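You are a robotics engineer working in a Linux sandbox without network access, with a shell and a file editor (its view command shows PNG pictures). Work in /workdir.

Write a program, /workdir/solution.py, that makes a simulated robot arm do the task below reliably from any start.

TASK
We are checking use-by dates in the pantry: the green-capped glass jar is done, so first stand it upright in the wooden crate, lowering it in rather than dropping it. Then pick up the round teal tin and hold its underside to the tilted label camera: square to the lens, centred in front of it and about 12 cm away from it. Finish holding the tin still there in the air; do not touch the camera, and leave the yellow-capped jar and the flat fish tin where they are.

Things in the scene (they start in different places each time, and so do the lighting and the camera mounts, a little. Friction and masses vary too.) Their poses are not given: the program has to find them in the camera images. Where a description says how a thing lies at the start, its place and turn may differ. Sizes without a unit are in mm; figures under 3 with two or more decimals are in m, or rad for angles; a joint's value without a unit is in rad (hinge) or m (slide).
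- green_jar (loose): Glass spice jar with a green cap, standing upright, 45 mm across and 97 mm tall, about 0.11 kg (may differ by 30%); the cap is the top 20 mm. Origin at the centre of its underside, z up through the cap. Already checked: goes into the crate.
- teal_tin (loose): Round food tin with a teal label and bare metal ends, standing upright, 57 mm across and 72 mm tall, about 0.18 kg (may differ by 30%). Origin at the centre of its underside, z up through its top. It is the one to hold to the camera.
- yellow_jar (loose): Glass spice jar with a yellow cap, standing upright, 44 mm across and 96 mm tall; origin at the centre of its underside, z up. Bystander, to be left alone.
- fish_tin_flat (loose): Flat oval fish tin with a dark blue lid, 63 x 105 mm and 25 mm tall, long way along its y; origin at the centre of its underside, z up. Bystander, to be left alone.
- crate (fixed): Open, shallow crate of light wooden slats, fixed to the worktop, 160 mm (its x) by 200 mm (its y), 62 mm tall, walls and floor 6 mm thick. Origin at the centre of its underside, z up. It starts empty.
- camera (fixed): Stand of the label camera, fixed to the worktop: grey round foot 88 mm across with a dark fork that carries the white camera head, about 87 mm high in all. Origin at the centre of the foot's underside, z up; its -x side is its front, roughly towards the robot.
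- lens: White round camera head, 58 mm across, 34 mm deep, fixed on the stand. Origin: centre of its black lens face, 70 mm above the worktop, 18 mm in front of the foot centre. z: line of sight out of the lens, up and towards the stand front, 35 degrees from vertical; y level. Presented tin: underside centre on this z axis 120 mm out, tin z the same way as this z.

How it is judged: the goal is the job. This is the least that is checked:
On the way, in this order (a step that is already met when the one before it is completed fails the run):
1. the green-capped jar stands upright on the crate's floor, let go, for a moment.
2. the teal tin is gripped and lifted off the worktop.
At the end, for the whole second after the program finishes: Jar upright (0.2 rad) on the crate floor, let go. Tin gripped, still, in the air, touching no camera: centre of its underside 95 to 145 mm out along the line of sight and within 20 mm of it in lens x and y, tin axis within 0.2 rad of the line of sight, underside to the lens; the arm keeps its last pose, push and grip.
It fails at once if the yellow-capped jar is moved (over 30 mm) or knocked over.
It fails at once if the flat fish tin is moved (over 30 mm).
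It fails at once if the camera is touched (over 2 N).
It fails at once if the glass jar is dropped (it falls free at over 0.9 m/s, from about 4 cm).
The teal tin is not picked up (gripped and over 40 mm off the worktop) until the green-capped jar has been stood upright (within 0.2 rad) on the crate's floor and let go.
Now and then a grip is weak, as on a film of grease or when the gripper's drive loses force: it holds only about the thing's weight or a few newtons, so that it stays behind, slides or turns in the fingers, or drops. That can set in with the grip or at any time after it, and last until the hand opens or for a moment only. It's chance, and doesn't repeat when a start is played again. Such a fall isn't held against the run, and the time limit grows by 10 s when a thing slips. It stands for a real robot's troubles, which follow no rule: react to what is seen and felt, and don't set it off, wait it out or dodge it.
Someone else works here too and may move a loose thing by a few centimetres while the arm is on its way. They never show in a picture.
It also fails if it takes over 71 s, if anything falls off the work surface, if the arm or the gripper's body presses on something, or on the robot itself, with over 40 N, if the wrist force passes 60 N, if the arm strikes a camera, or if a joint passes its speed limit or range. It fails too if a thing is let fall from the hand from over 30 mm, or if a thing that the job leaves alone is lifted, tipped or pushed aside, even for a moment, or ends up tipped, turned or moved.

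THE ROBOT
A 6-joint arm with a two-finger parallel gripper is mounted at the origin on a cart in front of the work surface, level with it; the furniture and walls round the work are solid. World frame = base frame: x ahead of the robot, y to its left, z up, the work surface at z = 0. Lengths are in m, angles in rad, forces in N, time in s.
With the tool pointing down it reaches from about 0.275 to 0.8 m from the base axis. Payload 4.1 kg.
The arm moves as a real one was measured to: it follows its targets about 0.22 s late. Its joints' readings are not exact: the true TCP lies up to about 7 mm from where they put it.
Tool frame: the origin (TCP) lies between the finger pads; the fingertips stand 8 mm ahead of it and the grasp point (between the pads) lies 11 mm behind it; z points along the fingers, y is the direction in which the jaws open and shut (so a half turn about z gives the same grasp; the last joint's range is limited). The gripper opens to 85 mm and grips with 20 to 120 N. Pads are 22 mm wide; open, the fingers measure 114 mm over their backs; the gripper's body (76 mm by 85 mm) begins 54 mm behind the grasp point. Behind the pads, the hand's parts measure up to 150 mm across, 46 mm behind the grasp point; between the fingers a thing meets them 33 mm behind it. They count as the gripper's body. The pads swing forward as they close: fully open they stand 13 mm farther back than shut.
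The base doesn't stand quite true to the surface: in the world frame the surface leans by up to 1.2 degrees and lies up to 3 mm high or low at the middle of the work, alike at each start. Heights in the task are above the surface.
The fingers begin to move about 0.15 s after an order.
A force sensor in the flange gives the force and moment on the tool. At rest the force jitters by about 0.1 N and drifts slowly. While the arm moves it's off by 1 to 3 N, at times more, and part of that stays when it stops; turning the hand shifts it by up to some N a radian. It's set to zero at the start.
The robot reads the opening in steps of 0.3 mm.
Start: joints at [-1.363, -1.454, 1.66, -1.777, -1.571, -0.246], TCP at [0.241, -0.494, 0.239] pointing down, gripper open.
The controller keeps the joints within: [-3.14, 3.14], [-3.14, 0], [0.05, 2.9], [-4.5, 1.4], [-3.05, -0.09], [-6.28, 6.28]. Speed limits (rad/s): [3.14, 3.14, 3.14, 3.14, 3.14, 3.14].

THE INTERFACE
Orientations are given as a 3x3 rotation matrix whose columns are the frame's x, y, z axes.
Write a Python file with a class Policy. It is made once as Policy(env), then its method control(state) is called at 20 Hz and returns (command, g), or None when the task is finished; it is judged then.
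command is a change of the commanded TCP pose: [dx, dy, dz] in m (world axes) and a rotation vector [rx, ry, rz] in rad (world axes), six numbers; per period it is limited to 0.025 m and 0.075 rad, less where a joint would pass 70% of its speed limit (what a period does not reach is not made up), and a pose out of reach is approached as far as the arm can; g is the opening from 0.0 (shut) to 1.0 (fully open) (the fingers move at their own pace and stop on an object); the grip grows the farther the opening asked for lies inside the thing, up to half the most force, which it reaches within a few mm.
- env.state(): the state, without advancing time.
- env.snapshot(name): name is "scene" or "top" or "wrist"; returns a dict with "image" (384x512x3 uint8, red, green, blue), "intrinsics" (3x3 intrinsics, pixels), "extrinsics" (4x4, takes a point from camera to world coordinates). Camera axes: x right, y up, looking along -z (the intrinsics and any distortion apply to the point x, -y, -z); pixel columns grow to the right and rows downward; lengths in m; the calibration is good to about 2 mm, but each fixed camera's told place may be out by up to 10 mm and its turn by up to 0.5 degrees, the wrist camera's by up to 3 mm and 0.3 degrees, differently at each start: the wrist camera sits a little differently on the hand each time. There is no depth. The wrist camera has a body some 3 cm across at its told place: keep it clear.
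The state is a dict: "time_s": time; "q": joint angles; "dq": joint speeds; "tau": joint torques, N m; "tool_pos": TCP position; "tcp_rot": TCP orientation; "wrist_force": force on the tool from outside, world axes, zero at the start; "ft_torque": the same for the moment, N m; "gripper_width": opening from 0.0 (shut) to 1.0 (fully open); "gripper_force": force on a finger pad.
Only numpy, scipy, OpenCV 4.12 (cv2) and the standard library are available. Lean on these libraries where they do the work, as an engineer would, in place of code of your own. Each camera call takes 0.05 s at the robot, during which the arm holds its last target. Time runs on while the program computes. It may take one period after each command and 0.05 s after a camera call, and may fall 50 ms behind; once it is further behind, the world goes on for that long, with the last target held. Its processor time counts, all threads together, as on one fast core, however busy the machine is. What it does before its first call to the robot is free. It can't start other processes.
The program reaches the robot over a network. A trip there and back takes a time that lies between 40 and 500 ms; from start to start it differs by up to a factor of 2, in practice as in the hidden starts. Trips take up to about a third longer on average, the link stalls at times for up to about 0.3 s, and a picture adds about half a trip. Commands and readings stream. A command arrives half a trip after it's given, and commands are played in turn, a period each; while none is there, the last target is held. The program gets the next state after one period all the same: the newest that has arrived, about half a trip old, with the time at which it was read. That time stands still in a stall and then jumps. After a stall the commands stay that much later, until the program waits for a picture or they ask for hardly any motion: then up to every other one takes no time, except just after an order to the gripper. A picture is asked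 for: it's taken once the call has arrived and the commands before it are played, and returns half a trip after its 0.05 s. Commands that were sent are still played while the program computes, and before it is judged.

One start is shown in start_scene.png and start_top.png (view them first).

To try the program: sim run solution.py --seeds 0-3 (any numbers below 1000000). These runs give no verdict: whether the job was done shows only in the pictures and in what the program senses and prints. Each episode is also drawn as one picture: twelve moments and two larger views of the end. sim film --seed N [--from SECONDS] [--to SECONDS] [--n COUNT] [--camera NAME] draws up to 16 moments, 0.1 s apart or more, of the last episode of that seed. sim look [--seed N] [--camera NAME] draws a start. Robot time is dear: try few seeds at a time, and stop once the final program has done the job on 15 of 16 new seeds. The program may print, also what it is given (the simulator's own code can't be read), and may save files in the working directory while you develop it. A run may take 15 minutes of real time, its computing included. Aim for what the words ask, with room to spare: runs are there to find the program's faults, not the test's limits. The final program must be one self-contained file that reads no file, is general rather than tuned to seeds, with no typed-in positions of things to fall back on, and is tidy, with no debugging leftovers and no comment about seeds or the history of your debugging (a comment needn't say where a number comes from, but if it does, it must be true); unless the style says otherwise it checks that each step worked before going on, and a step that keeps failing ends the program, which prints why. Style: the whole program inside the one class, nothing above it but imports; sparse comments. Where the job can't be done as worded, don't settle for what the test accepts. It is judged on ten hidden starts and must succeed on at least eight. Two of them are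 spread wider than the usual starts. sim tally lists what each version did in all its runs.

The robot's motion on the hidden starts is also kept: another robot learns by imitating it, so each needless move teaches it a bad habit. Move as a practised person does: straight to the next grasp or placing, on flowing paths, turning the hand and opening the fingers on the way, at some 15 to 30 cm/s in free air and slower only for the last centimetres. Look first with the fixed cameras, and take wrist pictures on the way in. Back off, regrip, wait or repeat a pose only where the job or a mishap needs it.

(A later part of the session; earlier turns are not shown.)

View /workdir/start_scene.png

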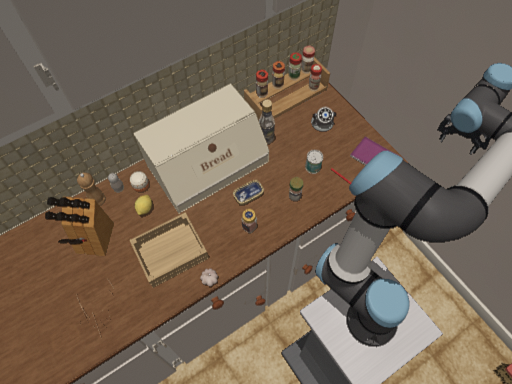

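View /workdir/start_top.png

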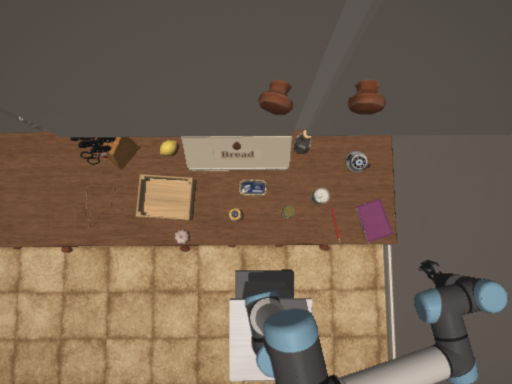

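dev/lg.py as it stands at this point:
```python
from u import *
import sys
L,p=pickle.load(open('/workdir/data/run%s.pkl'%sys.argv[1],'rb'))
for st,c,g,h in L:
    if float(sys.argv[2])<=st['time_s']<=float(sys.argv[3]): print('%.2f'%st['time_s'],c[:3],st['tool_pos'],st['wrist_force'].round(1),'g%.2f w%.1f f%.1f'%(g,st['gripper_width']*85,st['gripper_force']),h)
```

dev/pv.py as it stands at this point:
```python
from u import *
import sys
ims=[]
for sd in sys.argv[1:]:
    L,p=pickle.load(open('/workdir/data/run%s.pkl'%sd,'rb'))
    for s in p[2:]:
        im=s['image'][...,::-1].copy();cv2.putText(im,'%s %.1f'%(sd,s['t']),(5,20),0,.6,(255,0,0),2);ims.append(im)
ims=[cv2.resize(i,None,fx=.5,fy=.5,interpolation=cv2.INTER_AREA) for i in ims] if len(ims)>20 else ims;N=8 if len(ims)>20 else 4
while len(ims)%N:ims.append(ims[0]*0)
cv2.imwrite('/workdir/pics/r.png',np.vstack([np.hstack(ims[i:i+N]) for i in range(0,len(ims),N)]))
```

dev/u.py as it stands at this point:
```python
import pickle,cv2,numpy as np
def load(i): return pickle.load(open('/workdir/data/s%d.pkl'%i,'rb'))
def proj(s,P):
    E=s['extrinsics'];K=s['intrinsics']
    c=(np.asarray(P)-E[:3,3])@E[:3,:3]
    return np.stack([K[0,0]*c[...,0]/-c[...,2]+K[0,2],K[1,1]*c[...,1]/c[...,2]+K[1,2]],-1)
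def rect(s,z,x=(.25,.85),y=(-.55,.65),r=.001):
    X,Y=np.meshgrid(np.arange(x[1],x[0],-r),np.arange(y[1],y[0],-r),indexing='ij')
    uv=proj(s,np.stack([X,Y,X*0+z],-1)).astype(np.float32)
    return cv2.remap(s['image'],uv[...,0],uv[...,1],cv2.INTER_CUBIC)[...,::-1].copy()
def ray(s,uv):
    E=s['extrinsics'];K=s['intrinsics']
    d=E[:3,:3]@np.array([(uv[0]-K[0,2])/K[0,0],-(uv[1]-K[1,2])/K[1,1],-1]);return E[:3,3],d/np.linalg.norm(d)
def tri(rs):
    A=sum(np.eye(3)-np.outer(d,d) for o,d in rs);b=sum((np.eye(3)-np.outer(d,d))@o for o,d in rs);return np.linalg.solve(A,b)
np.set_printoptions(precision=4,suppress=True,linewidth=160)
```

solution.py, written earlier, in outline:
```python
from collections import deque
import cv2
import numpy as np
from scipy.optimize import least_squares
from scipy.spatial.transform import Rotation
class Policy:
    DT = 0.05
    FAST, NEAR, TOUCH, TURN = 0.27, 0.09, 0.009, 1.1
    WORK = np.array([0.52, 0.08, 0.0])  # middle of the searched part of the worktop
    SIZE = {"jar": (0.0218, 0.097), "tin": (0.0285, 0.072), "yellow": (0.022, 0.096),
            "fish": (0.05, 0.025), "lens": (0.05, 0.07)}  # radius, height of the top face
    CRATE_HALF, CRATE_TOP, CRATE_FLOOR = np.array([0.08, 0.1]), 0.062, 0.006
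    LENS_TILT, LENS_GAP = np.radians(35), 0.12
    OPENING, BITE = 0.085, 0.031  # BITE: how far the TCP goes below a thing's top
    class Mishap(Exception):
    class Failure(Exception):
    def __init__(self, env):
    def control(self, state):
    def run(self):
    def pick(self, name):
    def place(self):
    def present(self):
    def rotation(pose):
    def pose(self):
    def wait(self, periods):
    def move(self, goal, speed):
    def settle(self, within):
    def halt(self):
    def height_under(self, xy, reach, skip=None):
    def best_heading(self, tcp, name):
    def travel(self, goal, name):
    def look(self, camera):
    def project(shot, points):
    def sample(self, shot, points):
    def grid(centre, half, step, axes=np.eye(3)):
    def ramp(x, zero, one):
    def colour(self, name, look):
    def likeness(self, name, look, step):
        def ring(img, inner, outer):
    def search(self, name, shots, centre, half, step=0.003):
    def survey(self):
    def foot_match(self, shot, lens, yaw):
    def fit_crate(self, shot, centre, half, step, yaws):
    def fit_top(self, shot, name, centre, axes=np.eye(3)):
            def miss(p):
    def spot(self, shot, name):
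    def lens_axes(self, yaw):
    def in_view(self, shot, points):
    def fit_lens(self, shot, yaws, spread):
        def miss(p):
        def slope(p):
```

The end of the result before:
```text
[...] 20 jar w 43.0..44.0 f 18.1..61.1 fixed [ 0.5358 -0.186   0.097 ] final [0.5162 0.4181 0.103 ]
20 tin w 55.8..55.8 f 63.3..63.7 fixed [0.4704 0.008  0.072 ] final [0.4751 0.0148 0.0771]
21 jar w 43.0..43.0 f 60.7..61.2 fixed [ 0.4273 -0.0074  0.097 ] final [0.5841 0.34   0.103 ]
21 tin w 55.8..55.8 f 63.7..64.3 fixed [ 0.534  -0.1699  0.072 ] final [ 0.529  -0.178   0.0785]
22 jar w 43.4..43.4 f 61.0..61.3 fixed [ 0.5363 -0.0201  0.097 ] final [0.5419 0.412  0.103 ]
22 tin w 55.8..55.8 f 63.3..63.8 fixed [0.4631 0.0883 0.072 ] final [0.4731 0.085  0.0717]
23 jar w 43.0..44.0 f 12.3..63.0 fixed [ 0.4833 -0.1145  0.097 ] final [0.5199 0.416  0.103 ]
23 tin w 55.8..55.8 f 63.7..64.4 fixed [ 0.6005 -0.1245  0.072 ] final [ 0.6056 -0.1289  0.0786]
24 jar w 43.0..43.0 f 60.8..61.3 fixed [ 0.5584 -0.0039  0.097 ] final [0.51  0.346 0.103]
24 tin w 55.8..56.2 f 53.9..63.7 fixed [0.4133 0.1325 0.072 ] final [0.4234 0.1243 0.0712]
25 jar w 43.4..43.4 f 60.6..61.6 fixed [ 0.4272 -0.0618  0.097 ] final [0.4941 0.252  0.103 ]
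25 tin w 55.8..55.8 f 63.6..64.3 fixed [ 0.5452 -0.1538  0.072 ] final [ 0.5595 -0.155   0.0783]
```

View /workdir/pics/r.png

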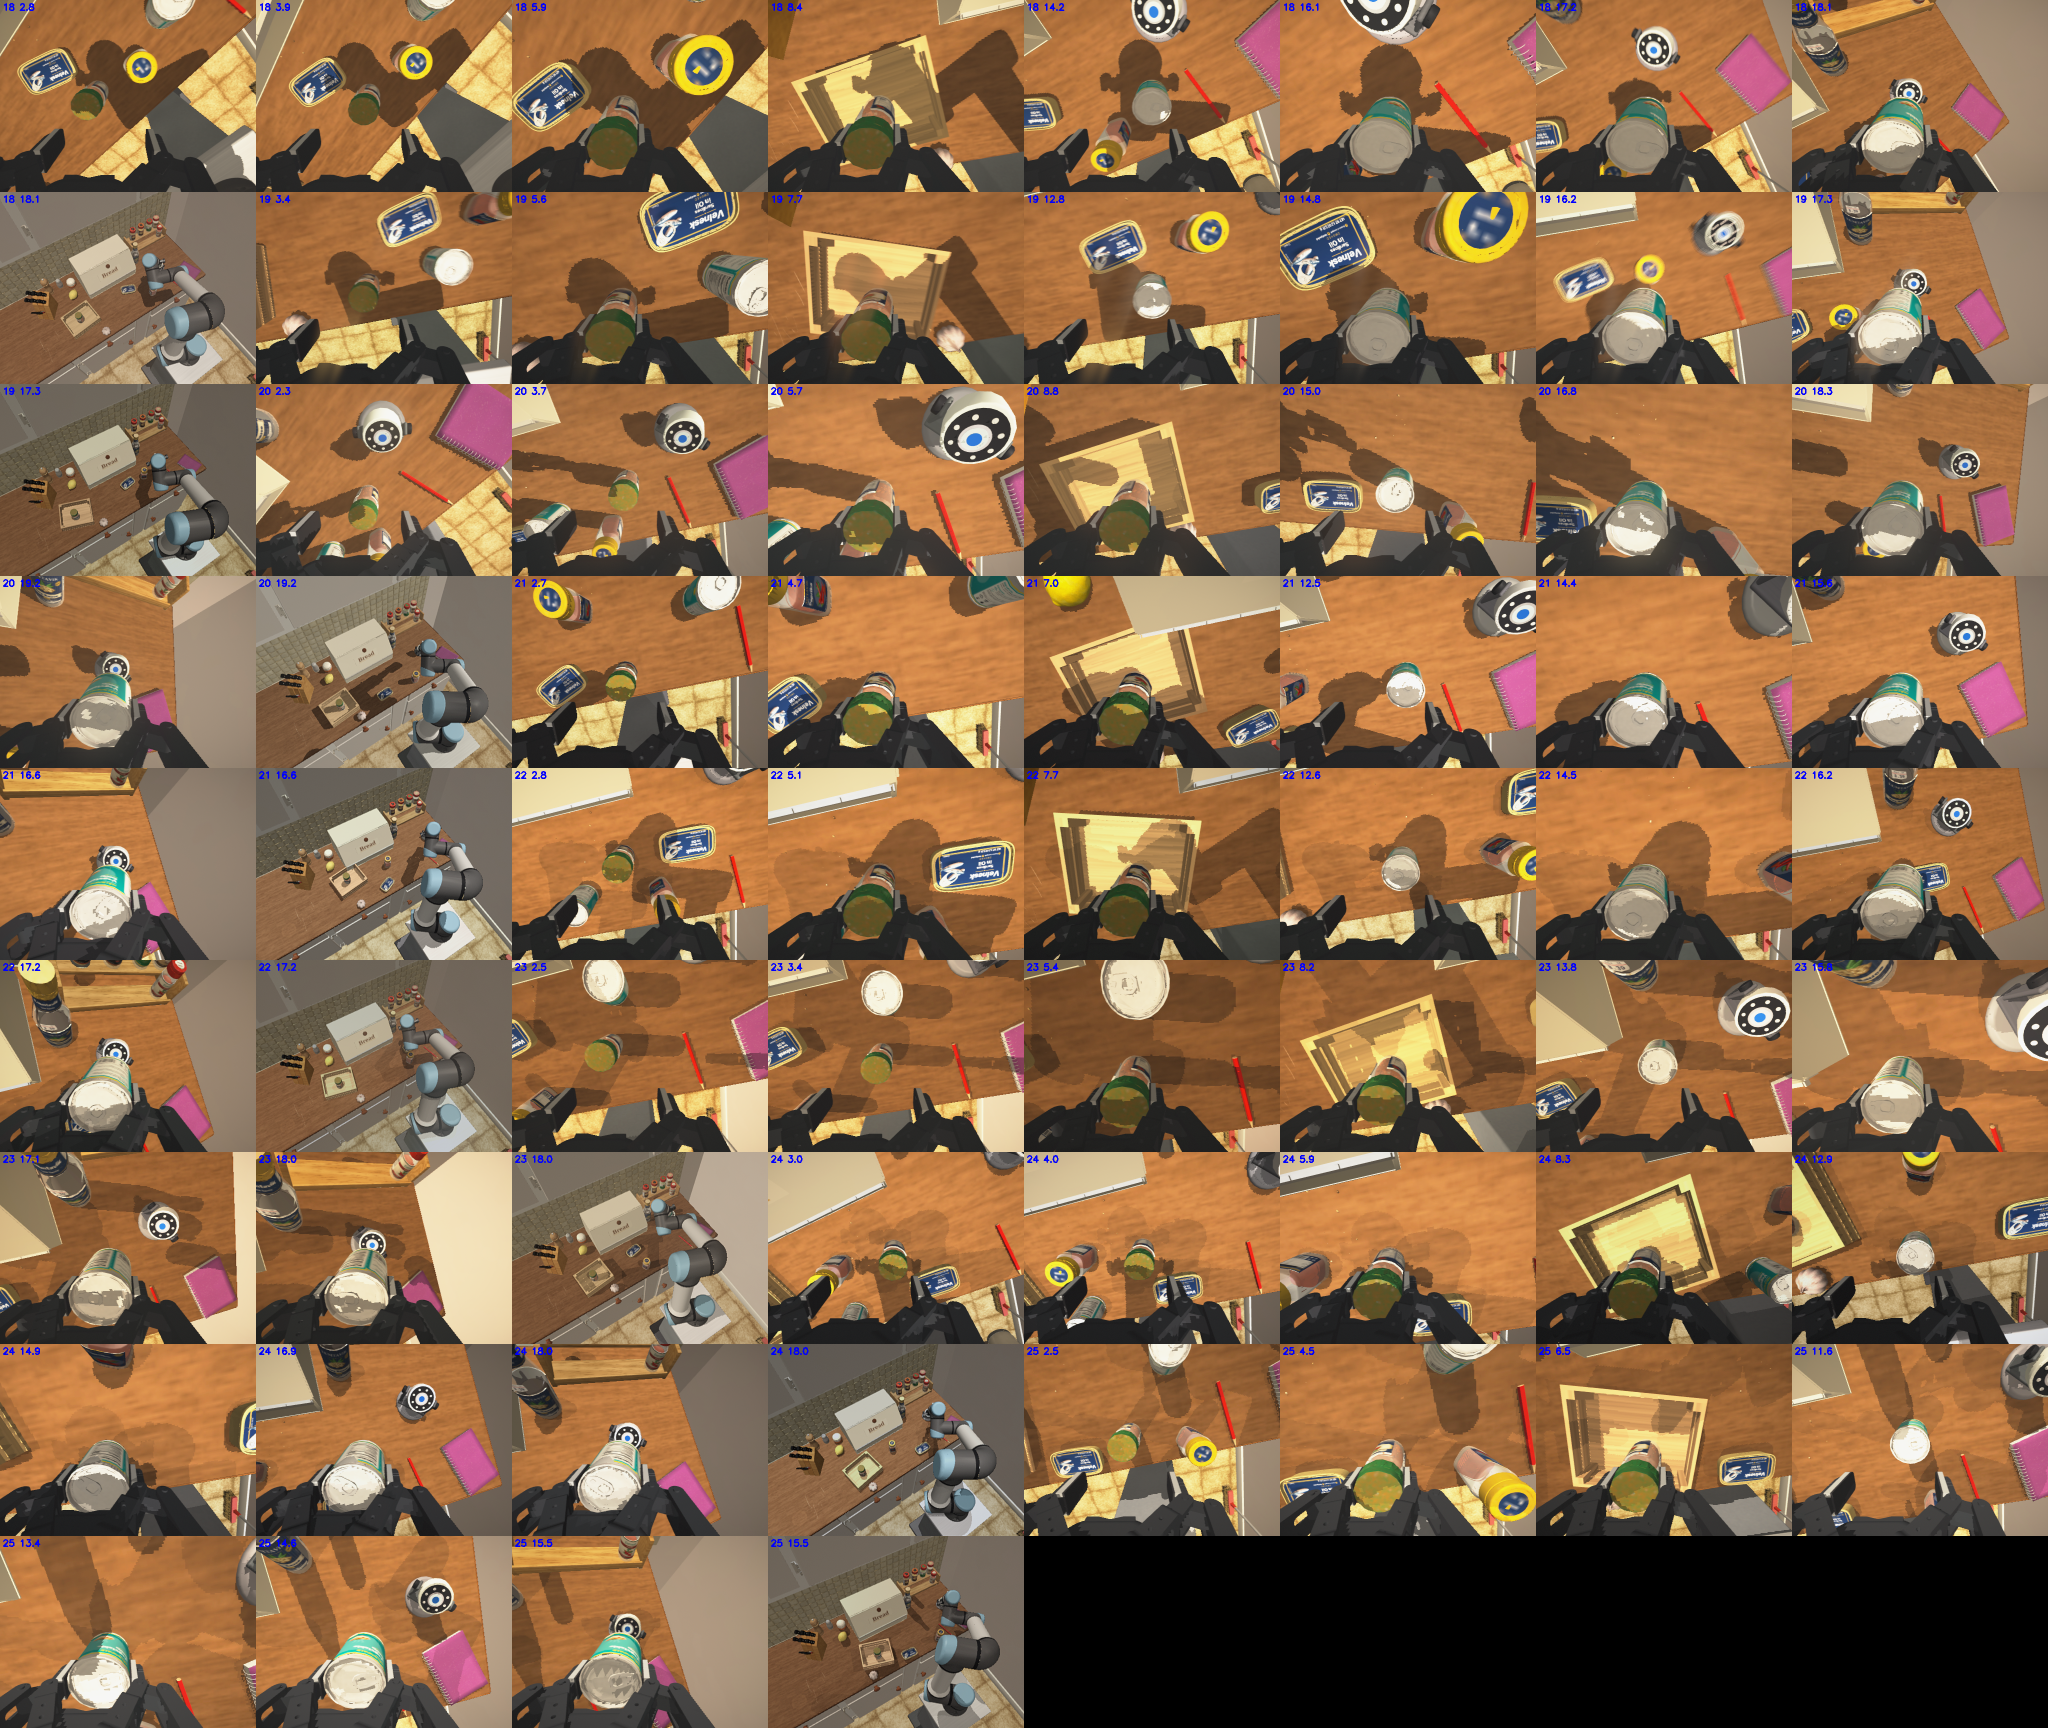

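```bash
cd /workdir/dev; python3 lg.py 20 5.2 6.6; echo; python3 lg.py 20 8.8 12.8 | awk 'NR%3==0'; echo;  python3 lg.py 23 5.0 6.2; python3 lg.py 23 6.2 11.2 | awk 'NR%4==0'; python3 pv.py 20
```

View /workdir/pics/r.png

```text
5.23 [ 0.5123 -0.1599  0.0695] [ 0.5123 -0.1599  0.0704] [-5.9 -5.   1.2] g0.00 w85.1 f0.0 None
5.28 [ 0.5123 -0.1599  0.0695] [ 0.5123 -0.1599  0.0701] [-6.1 -4.8  0.3] g0.00 w82.8 f0.0 None
5.33 [ 0.5123 -0.1599  0.0695] [ 0.5123 -0.1599  0.0699] [-5.8 -4.8  0.9] g0.00 w76.2 f0.0 None
5.38 [ 0.5123 -0.1599  0.0695] [ 0.5123 -0.1599  0.0697] [-5.9 -4.5  0.6] g0.00 w69.3 f0.0 None
5.43 [ 0.5123 -0.1599  0.0695] [ 0.5123 -0.1599  0.0697] [-5.8 -4.6  0.6] g0.00 w62.4 f0.0 None
5.48 [ 0.5123 -0.1599  0.0695] [ 0.5123 -0.1599  0.0696] [-6.  -5.2  0.7] g0.00 w55.2 f0.0 None
5.53 [ 0.5123 -0.1599  0.0695] [ 0.5123 -0.1599  0.0696] [-6.  -4.5  0.7] g0.00 w47.6 f0.0 None
5.59 [ 0.5123 -0.1599  0.0695] [ 0.5126 -0.1601  0.0699] [-4.8 -4.5  3.8] g0.00 w43.4 f61.2 None
5.63 [ 0.5123 -0.1599  0.0695] [ 0.5126 -0.16    0.0698] [-5.2 -4.   4.1] g0.00 w43.4 f61.1 None
5.68 [ 0.5123 -0.1599  0.0706] [ 0.5126 -0.1601  0.0699] [-5.4 -4.5  4.3] g0.00 w43.4 f61.1 jar
5.89 [ 0.5123 -0.1599  0.0727] [ 0.5124 -0.16    0.0697] [-5.7 -4.7  1.5] g0.00 w44.0 f19.7 jar
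5.94 [ 0.5123 -0.1599  0.0763] [ 0.5124 -0.16    0.0697] [-6.2 -4.8  1.7] g0.00 w44.0 f18.6 jar
5.99 [ 0.5123 -0.1599  0.0814] [ 0.5124 -0.16    0.0697] [-5.6 -4.6  1. ] g0.00 w44.0 f18.5 jar
6.04 [ 0.5123 -0.1599  0.088 ] [ 0.5123 -0.1599  0.0698] [-5.9 -4.6 -1.1] g0.00 w44.0 f18.2 jar
6.09 [ 0.5123 -0.1599  0.096 ] [ 0.5123 -0.1599  0.0703] [-6.  -4.5 -1.1] g0.00 w44.0 f18.2 jar
6.14 [ 0.5123 -0.1599  0.1055] [ 0.5122 -0.1598  0.0715] [-5.4 -4.7 -1. ] g0.00 w44.0 f18.2 jar
6.19 [ 0.5124 -0.1581  0.1146] [ 0.5122 -0.1598  0.0735] [-5.4 -4.  -1.5] g0.00 w44.0 f18.2 jar
6.25 [ 0.5124 -0.1545  0.1232] [ 0.5122 -0.1598  0.0773] [-5.7 -4.  -0.9] g0.00 w44.0 f18.2 jar
6.29 [ 0.5124 -0.1491  0.131 ] [ 0.5122 -0.1599  0.081 ] [-6.5 -3.9 -1.5] g0.00 w44.0 f18.2 jar
6.34 [ 0.5125 -0.1419  0.1379] [ 0.5123 -0.1598  0.0867] [-6.3 -4.6 -1.5] g0.00 w44.0 f18.2 jar
6.39 [ 0.5125 -0.1328  0.144 ] [ 0.5124 -0.1596  0.0934] [-6.3 -4.5 -1.1] g0.00 w44.0 f18.2 jar
6.45 [ 0.5126 -0.122   0.1493] [ 0.5125 -0.1585  0.1022] [-6.  -6.1 -1. ] g0.00 w44.0 f18.2 jar
6.49 [ 0.5127 -0.1093  0.1538] [ 0.5126 -0.1569  0.1087] [-5.9 -6.1 -1.4] g0.00 w44.0 f18.2 jar
6.54 [ 0.5127 -0.0967  0.1582] [ 0.5127 -0.1537  0.1165] [-5.8 -6.2 -2.2] g0.00 w44.0 f18.2 jar
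6.59 [ 0.5128 -0.084   0.162 ] [ 0.5128 -0.149   0.1239] [-5.2 -6.8 -2. ] g0.00 w44.0 f18.2 jar

9.10 [0.516 0.418 0.09 ] [0.5159 0.4165 0.1099] [-5.5 -4.3 -0.9] g0.00 w44.0 f18.2 jar
9.25 [0.516  0.418  0.0869] [0.516  0.4176 0.1013] [-5.9 -4.5 -0.7] g0.00 w44.0 f18.2 jar
9.40 [0.516  0.418  0.0857] [0.516  0.4179 0.0927] [-6.  -4.2  0. ] g0.00 w44.0 f18.2 jar
9.55 [0.516  0.418  0.0844] [0.5159 0.4179 0.0883] [-5.1 -4.8 -0.7] g0.00 w44.0 f18.2 jar
9.70 [0.516 0.418 0.083] [0.5159 0.418  0.0862] [-5.8 -4.6 -0.4] g0.00 w44.0 f18.2 jar
9.85 [0.516  0.418  0.0817] [0.5159 0.418  0.0847] [-5.9 -4.5 -0.5] g0.00 w44.0 f18.2 jar
10.00 [0.516  0.418  0.0803] [0.5159 0.418  0.0833] [-5.8 -4.4 -0.1] g0.00 w44.0 f18.2 jar
10.15 [0.516 0.418 0.079] [0.5159 0.418  0.0819] [-6.3 -4.2 -0.8] g0.00 w44.0 f18.3 jar
10.30 [0.516  0.418  0.0776] [0.5159 0.418  0.0805] [-5.7 -5.  -0.9] g0.00 w44.0 f18.4 jar
10.45 [0.516  0.418  0.0763] [0.5159 0.418  0.0792] [-6.1 -4.4 -0.4] g0.00 w44.0 f18.4 jar
10.60 [0.516  0.418  0.0749] [0.5159 0.418  0.0778] [-5.8 -4.7 -1.2] g0.00 w44.0 f18.4 jar
10.75 [0.516  0.418  0.0736] [0.5159 0.418  0.0765] [-5.9 -4.4 -0.5] g0.00 w44.0 f18.4 jar
10.90 [0.516  0.418  0.0722] [0.5159 0.418  0.0751] [-6.3 -4.5 -0.8] g0.00 w44.0 f18.4 jar
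11.05 [0.516  0.418  0.0709] [0.5159 0.418  0.0738] [-6.4 -4.6 -0.6] g0.00 w44.0 f18.4 jar
11.20 [0.516  0.418  0.0695] [0.5159 0.418  0.0724] [-6.1 -4.5  0.1] g0.00 w44.0 f18.4 jar
11.34 [0.516  0.418  0.0682] [0.5161 0.418  0.0714] [-5.9 -4.5  2.3] g0.00 w44.0 f18.5 jar
11.50 [0.516  0.418  0.0668] [0.5161 0.418  0.07  ] [-5.5 -4.6  1.6] g0.00 w44.0 f18.3 jar
11.65 [0.516  0.418  0.0655] [0.5161 0.418  0.0687] [-6.  -3.8  2.3] g0.00 w44.0 f18.4 jar
11.80 [0.516  0.418  0.0641] [0.5161 0.418  0.0673] [-5.8 -4.   1.8] g0.00 w44.0 f18.4 jar
11.95 [0.516  0.418  0.0628] [0.5161 0.418  0.066 ] [-6.5 -4.3  2.1] g0.00 w44.0 f18.4 jar
12.10 [0.516  0.418  0.0614] [0.5161 0.418  0.0646] [-6.2 -4.8  2.2] g0.00 w43.7 f18.4 jar
12.25 [0.5162 0.4181 0.064 ] [0.5164 0.4182 0.0639] [-7.7 -5.9 13.5] g1.00 w43.0 f61.2 None
12.40 [0.5162 0.4181 0.064 ] [0.5167 0.4183 0.0639] [-8.5 -6.1 14.8] g1.00 w43.0 f61.3 None
12.55 [0.5162 0.4181 0.064 ] [0.5162 0.4181 0.0636] [-6.4 -5.1  0.2] g1.00 w52.6 f0.0 None
12.70 [0.5162 0.4181 0.065 ] [0.5162 0.4181 0.0638] [-6.1 -4.5  0.2] g1.00 w73.9 f0.0 None

5.02 [ 0.506  -0.0984  0.0709] [ 0.506  -0.0984  0.0713] [-5.2  6.3  0.5] g0.00 w78.5 f0.0 None
5.08 [ 0.506  -0.0984  0.0709] [ 0.506  -0.0984  0.0711] [-5.5  6.1  0.3] g0.00 w70.6 f0.0 None
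5.12 [ 0.506  -0.0984  0.0709] [ 0.506  -0.0984  0.0711] [-5.3  6.3  0.3] g0.00 w63.7 f0.0 None
5.17 [ 0.506  -0.0984  0.0709] [ 0.506  -0.0984  0.071 ] [-5.1  6.1  0.8] g0.00 w56.2 f0.0 None
5.22 [ 0.506  -0.0984  0.0709] [ 0.506  -0.0984  0.071 ] [-5.2  5.7  0.5] g0.00 w48.9 f0.0 None
5.28 [ 0.506  -0.0984  0.0709] [ 0.5063 -0.0985  0.0712] [-4.2  5.8  2.6] g0.00 w43.0 f60.8 None
5.33 [ 0.506  -0.0984  0.0709] [ 0.5063 -0.0985  0.0713] [-5.   6.4  4.3] g0.00 w43.0 f61.2 None
5.37 [ 0.506  -0.0984  0.072 ] [ 0.5063 -0.0985  0.0713] [-4.7  6.8  4.1] g0.00 w43.0 f61.2 jar
5.60 [ 0.506  -0.0984  0.0741] [ 0.5063 -0.0985  0.0713] [-4.6  6.6  4.5] g0.00 w43.0 f61.2 jar
5.65 [ 0.506  -0.0984  0.0778] [ 0.5063 -0.0985  0.0712] [-4.9  6.6  4.7] g0.00 w43.0 f61.2 jar
5.70 [ 0.506  -0.0984  0.0831] [ 0.5063 -0.0985  0.0713] [-4.6  6.8  3.8] g0.00 w43.0 f61.2 jar
5.75 [ 0.506  -0.0984  0.09  ] [ 0.5062 -0.0985  0.0714] [-5.3  6.   0.7] g0.00 w43.0 f60.7 jar
5.79 [ 0.506  -0.0984  0.0984] [ 0.506  -0.0984  0.0716] [-5.5  6.7 -1.6] g0.00 w43.0 f60.6 jar
5.85 [ 0.5061 -0.0965  0.1071] [ 0.5059 -0.0984  0.0728] [-5.2  6.4 -1.6] g0.00 w44.0 f12.3 jar
5.89 [ 0.5062 -0.0927  0.1148] [ 0.5059 -0.0984  0.0745] [-5.7  5.8 -3.1] g0.00 w43.0 f60.0 jar
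5.95 [ 0.5063 -0.087   0.1216] [ 0.5058 -0.0984  0.0782] [-6.5  6.3 -1.7] g0.00 w43.0 f62.3 jar
6.00 [ 0.5065 -0.0794  0.127 ] [ 0.5059 -0.0984  0.0827] [-5.4  5.7 -1.6] g0.00 w43.0 f62.3 jar
6.05 [ 0.5068 -0.0699  0.131 ] [ 0.506  -0.0981  0.0884] [-6.3  5.2 -1.5] g0.00 w43.0 f62.3 jar
6.10 [ 0.5071 -0.0584  0.1337] [ 0.5061 -0.0971  0.095 ] [-6.1  5.5 -0.9] g0.00 w43.0 f62.3 jar
6.15 [ 0.5075 -0.0451  0.1349] [ 0.5063 -0.0951  0.1018] [-4.9  4.8 -0.3] g0.00 w43.0 f62.3 jar
6.20 [ 0.5078 -0.0318  0.1361] [ 0.5065 -0.0918  0.1086] [-4.5  4.8 -0.2] g0.00 w43.0 f62.3 jar
6.34 [0.5089 0.0083 0.1397] [ 0.5073 -0.0735  0.1241] [-4.6  3.9 -1.7] g0.00 w43.0 f62.3 jar
6.54 [0.5104 0.0616 0.1446] [ 0.5088 -0.0291  0.1348] [-6.5  4.9 -1.2] g0.00 w43.0 f62.3 jar
6.75 [0.5118 0.115  0.1495] [0.5103 0.0238 0.1409] [-5.   5.7 -1.6] g0.00 w43.0 f62.3 jar
6.95 [0.5133 0.1683 0.1544] [0.5118 0.0758 0.1458] [-4.2  5.3 -1.5] g0.00 w43.0 f62.3 jar
7.06 [0.5147 0.2217 0.1592] [0.5126 0.1044 0.1485] [-4.7  6.4 -1.5] g0.00 w43.0 f62.3 jar
7.35 [0.5162 0.2743 0.1624] [0.5138 0.1692 0.1545] [-5.5  6.  -1.4] g0.00 w43.0 f62.3 jar
7.55 [0.5176 0.326  0.1629] [0.5143 0.1938 0.1566] [-4.8  4.9 -1.8] g0.00 w43.0 f62.3 jar
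7.74 [0.519  0.3774 0.1536] [0.516  0.2369 0.1602] [-5.3  5.2 -1.8] g0.00 w43.0 f62.3 jar
7.95 [0.5199 0.4105 0.1311] [0.5176 0.2898 0.1624] [-4.7  6.3 -1.7] g0.00 w43.0 f62.3 jar
8.15 [0.52   0.416  0.1069] [0.5191 0.3412 0.1598] [-5.   5.6 -0.2] g0.00 w43.0 f62.3 jar
8.71 [0.52   0.416  0.0914] [0.5199 0.4143 0.1113] [-5.3  6.4 -1.5] g0.00 w43.0 f62.3 jar
8.92 [0.52   0.416  0.0879] [0.52   0.4157 0.0999] [-4.6  5.4 -0.9] g0.00 w43.0 f62.3 jar
9.11 [0.52   0.416  0.0862] [0.5199 0.4159 0.0911] [-4.8  6.3 -0.9] g0.00 w43.0 f62.3 jar
9.31 [0.52   0.416  0.0844] [0.5199 0.416  0.0877] [-4.8  5.9 -0.5] g0.00 w43.0 f62.3 jar
9.52 [0.52   0.416  0.0826] [0.5199 0.416  0.0856] [-5.4  5.8 -1.2] g0.00 w43.0 f62.3 jar
9.71 [0.52   0.416  0.0808] [0.5199 0.416  0.0839] [-5.8  6.  -1. ] g0.00 w43.0 f62.3 jar
9.91 [0.52  0.416 0.079] [0.5199 0.416  0.0821] [-5.5  5.9 -1. ] g0.00 w43.0 f62.3 jar
10.12 [0.52   0.416  0.0772] [0.5199 0.416  0.0802] [-4.9  6.3 -1.2] g0.00 w43.0 f62.3 jar
10.32 [0.52   0.416  0.0754] [0.5199 0.416  0.0784] [-4.7  5.6 -1.3] g0.00 w43.0 f62.3 jar
10.52 [0.5199 0.416  0.0766] [0.5199 0.416  0.0766] [-4.9  6.2  4.5] g0.00 w43.0 f63.0 jar
10.71 [0.5199 0.416  0.0766] [0.5205 0.4162 0.0764] [-7.2  4.6 12.2] g1.00 w43.0 f63.9 None
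10.92 [0.5199 0.416  0.0766] [0.52   0.416  0.0763] [-5.5  5.6  0.1] g1.00 w58.5 f0.0 None
11.12 [0.5199 0.416  0.0836] [0.5199 0.416  0.0765] [-4.9  5.5  0.2] g1.00 w84.4 f0.0 None
```

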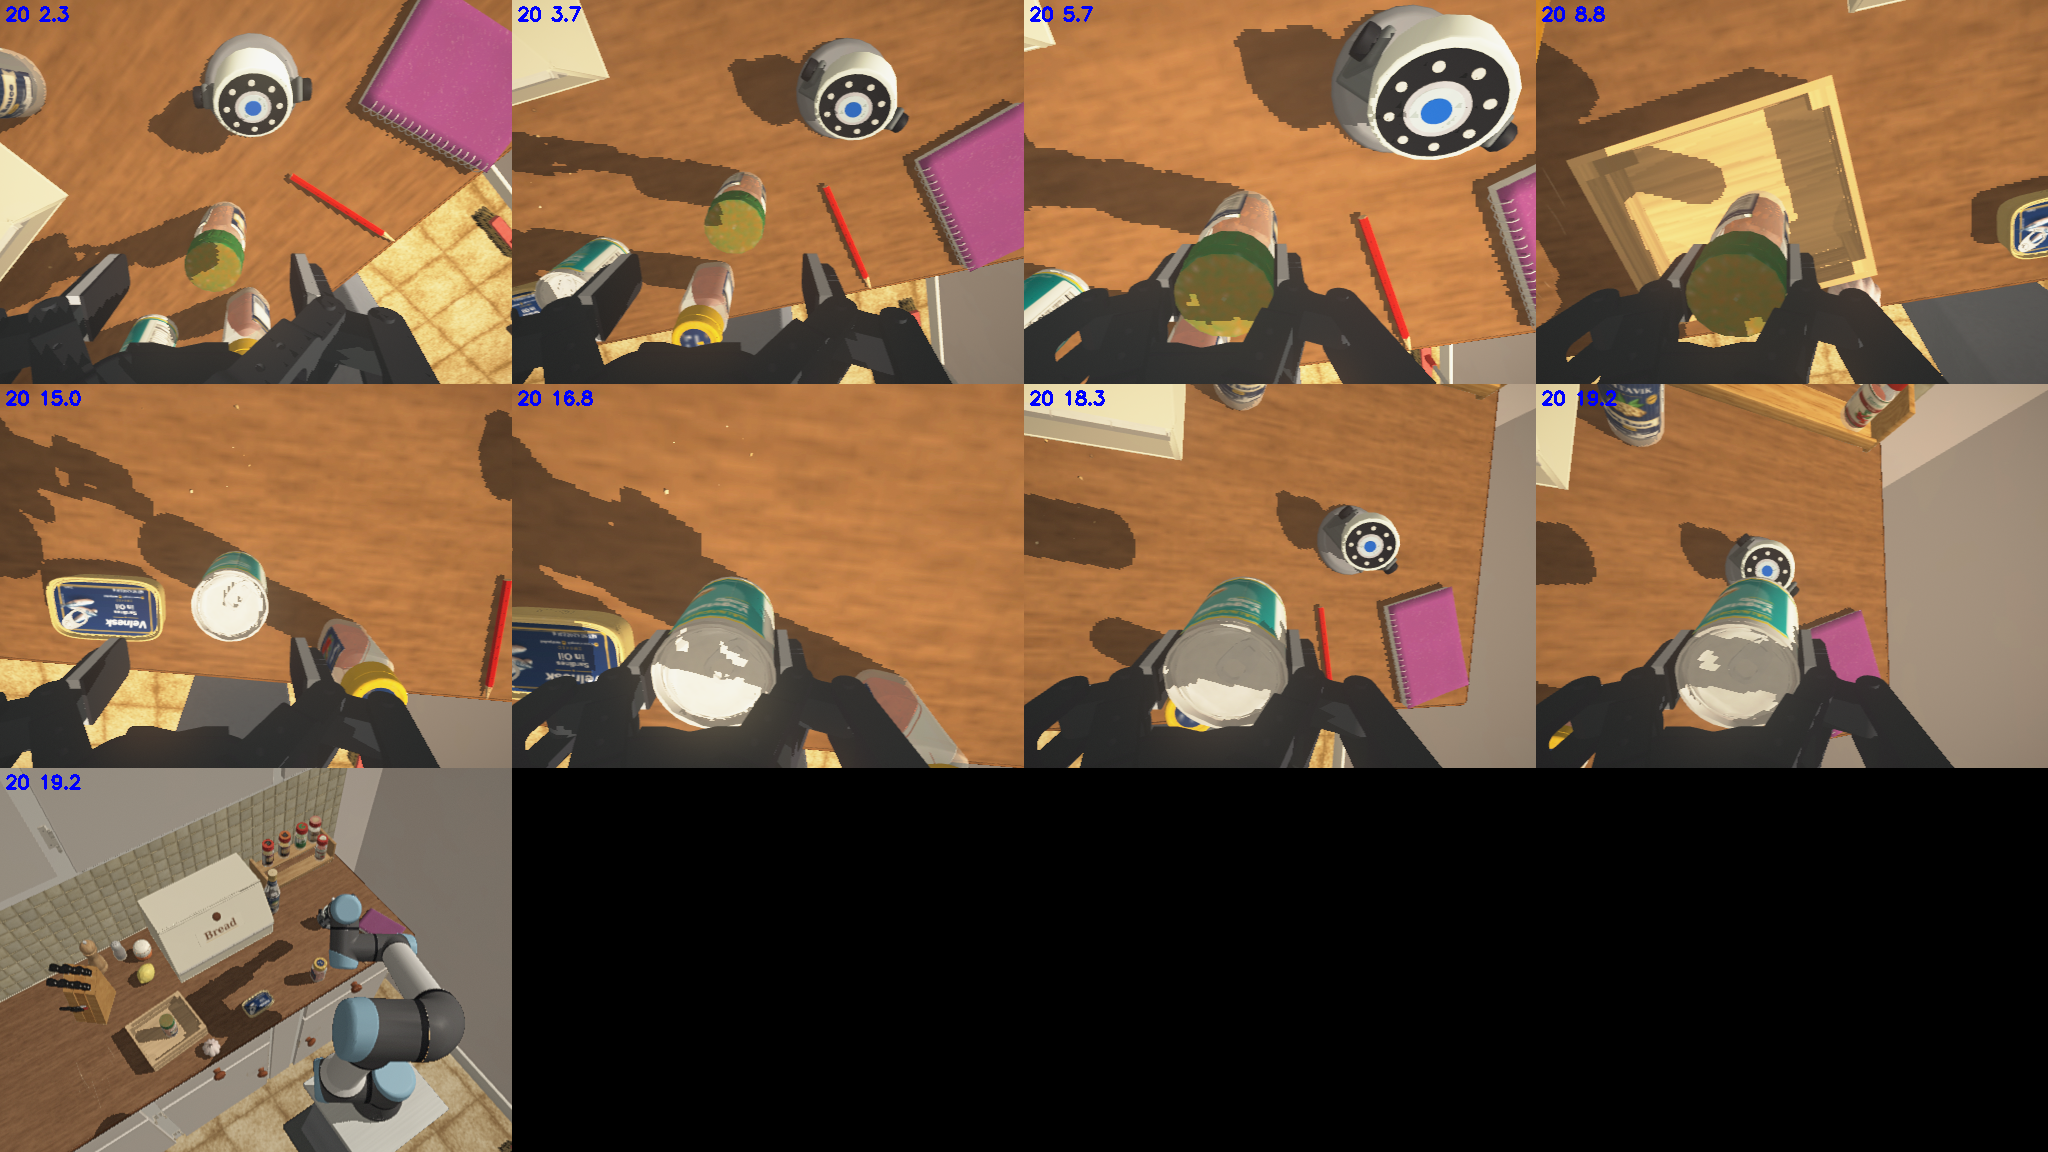

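```bash
cd /workdir/dev; cat > t2.py <<'E'
from u import *
import sys,time;sys.path.insert(0,'..')
from solution import Policy
class Env:
    def snapshot(s,n): return s.d
e=Env()
def R(sd): return pickle.load(open('/workdir/data/run%s.pkl'%sd,'rb'))
for sd,t in((18,2.3),(20,1.7),(23,1.7),(24,2.3)):
    L,p=R(sd);st=min(L,key=lambda l:abs(l[0]['time_s']-t))[0];j=p[2]['at']['jar']
    E=p[2]['extrinsics'];print(sd,'tcp-top at nudge',st['tool_pos']-j,np.linalg.norm(st['tool_pos']-j),'at picture z',E[2,3]-.1348-.097)
f,p,l=pickle.load(open('../data/survey.pkl','rb'))
P=Policy(e);rs=[]
for i in (1,2,3,4,5,6):
  e.d=p[i];sh=P.look('wrist');o=[]
  for lin in(0,1):
    if lin: sh['look'][...,2]=np.exp(sh['look'][...,2])
    P.at['lens']=np.array([.602,-.226,.075]);c,y,m=P.fit_lens(sh,[-.58],.01);o.append((c,round(m,3)))
  print(o);E=sh['extrinsics'][:3,3];rs.append((E,(c-E)/np.linalg.norm(c-E)))
print(tri(rs))
M=np.array([[0,.9522,.3054,.0779],[1,0,0,.0228],[0,.3054,-.9522,-.1348],[0,0,0,1]])
for sd in [5]+list(range(18,26)):
    L,p=R(sd);w=[s for s in p if s['cam']=='wrist'];k=[i for i,s in enumerate(w) if s['held']=='tin'][0];kj=[i for i,s in enumerate(w) if s['held']=='jar'][0]
    for n,ss in(('jar',w[kj-1:kj+1]),('tin',w[k-1:])):
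      ref=None
      for s in ss:
        e.d=s;sh=P.look('wrist');sh['extrinsics']=M
        c,q=P.fit_top(sh,n,np.array([0,0,-.031]))
        lk=sh['look'][170:265,170:300];hp=(cv2.GaussianBlur(lk,(0,0),1)-cv2.GaussianBlur(lk,(0,0),4))*np.float32([.4,.4,1])
        if ref is None: ref=hp[30:66,35:90]
        _,sc,_,ij=cv2.minMaxLoc(cv2.matchTemplate(hp,ref,cv2.TM_CCOEFF_NORMED))
        print(sd,n,c*1000,'%.2f'%q,'  label %.2f'%sc,ij[0]-35,ij[1]-30)
E
python3 t2.py
```

```text
18 tcp-top at nudge [-0.0452 -0.1172  0.0867] 0.15265984645446298 at picture z 0.05867256309932334
20 tcp-top at nudge [-0.126  -0.1335  0.1011] 0.20961045056270905 at picture z 0.05626022013032128
23 tcp-top at nudge [-0.1196 -0.1898  0.1061] 0.24816386110233188 at picture z 0.059205001131684476
24 tcp-top at nudge [-0.1008 -0.1582  0.0933] 0.20947794267818187 at picture z 0.05888743054711232
[(array([ 0.6062, -0.2228,  0.0663]), np.float64(0.939)), (array([ 0.6062, -0.2228,  0.0662]), np.float64(0.944))]
[(array([ 0.601 , -0.2255,  0.0676]), np.float64(0.935)), (array([ 0.601 , -0.2255,  0.0675]), np.float64(0.938))]
[(array([ 0.6076, -0.2281,  0.0652]), np.float64(0.954)), (array([ 0.6079, -0.2282,  0.0645]), np.float64(0.968))]
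[(array([ 0.6033, -0.2284,  0.0685]), np.float64(0.957)), (array([ 0.6034, -0.2285,  0.0683]), np.float64(0.966))]
[(array([ 0.6034, -0.2285,  0.0695]), np.float64(0.959)), (array([ 0.6034, -0.2285,  0.0695]), np.float64(0.966))]
[(array([ 0.6018, -0.2307,  0.0701]), np.float64(0.955)), (array([ 0.6017, -0.2311,  0.0697]), np.float64(0.958))]
[ 0.6027 -0.2268  0.0748]
5 jar [ -1.1438  -1.1409 -29.7618] 0.68   label 1.00 0 0
5 jar [ -0.9018  -0.9806 -30.1289] 0.71   label 0.96 0 0
5 tin [ -0.6063  -0.4178 -29.9437] 0.61   label 1.00 0 0
5 tin [  2.7395   1.4001 -33.8668] 0.43   label 0.96 0 0
5 tin [  1.8543  -0.0155 -29.0041] 0.40   label 0.68 1 0
5 tin [  1.8987  -0.0125 -29.0111] 0.39   label 0.64 1 0
18 jar [ -0.5293  -0.8724 -31.5512] 0.82   label 1.00 0 0
18 jar [ -0.4761  -0.888  -31.6651] 0.86   label 0.86 0 0
18 tin [  1.0316   0.727  -31.1543] 0.72   label 1.00 0 0
18 tin [  0.9148   0.6189 -30.9464] 0.74   label 0.98 0 0
18 tin [  0.7754   0.5146 -30.8716] 0.76   label 0.96 0 0
19 jar [ -1.7205  -2.7859 -30.8506] 0.74   label 1.00 0 0
19 jar [ -0.9778  -3.0173 -31.2745] 0.54   label 0.95 0 0
19 tin [  1.9834  -2.451  -31.0522] 0.46   label 1.00 0 0
19 tin [  1.89    -2.3686 -30.8692] 0.44   label 0.97 0 0
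19 tin [  2.2836  -2.5278 -31.4554] 0.50   label 0.90 0 0
20 jar [ -0.5756  -1.305  -30.3853] 0.78   label 1.00 0 0
20 jar [ -0.4498  -1.3205 -30.4837] 0.74   label 0.83 0 0
20 tin [  1.3353  -0.2896 -29.8108] 0.64   label 1.00 0 0
20 tin [  1.182   -0.3259 -29.3913] 0.60   label 0.98 0 0
20 tin [  1.1189  -0.1479 -29.5573] 0.61   label 0.90 0 0
21 jar [ -0.8513  -1.3099 -30.6455] 0.76   label 1.00 0 0
21 jar [ -0.6719  -1.2728 -30.7416] 0.79   label 0.96 0 0
21 tin [ -1.2982  -0.8408 -28.3754] 0.49   label 1.00 0 0
21 tin [  0.0236  -0.9419 -28.0606] 0.54   label 0.99 0 0
21 tin [ -0.38    -1.1773 -26.9621] 0.47   label 0.95 0 0
22 jar [ -1.1369  -0.9946 -30.5225] 0.83   label 1.00 0 0
22 jar [ -0.9343  -0.9635 -30.6248] 0.85   label 0.91 0 0
22 tin [  1.6375  -0.7499 -30.4498] 0.50   label 1.00 0 0
22 tin [  2.0578  -0.5544 -31.4698] 0.54   label 0.72 0 0
22 tin [  1.809   -0.7337 -30.5186] 0.47   label 0.82 0 0
23 jar [ -0.8662  -1.0196 -29.4744] 0.88   label 1.00 0 0
23 jar [ -0.7805  -0.9457 -26.7821] 0.89   label 0.87 -1 -2
23 tin [  2.781    0.6452 -33.2442] 0.68   label 1.00 0 0
23 tin [  2.7233   0.5682 -33.0408] 0.67   label 0.98 0 0
23 tin [  2.5646   0.4469 -32.9086] 0.68   label 0.93 0 0
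24 jar [ -1.4168  -3.8868 -29.2519] 0.69   label 1.00 0 0
24 jar [ -1.71    -4.1769 -28.542 ] 0.67   label 0.95 0 0
24 tin [ -0.8547  -3.2437 -30.0486] 0.46   label 1.00 0 0
24 tin [  2.0731  -1.5377 -33.1053] 0.36   label 0.98 0 0
24 tin [  1.9291  -1.9996 -32.1906] 0.43   label 0.77 0 0
25 jar [ -1.06    -2.9976 -29.5236] 0.85   label 1.00 0 0
25 jar [ -0.9931  -3.0107 -29.5183] 0.85   label 0.83 0 0
25 tin [  1.6171  -1.8561 -30.8488] 0.69   label 1.00 0 0
25 tin [  1.3936  -1.9585 -30.6432] 0.68   label 0.99 0 0
25 tin [  1.1099  -2.1381 -30.1358] 0.69   label 0.96 0 0
```

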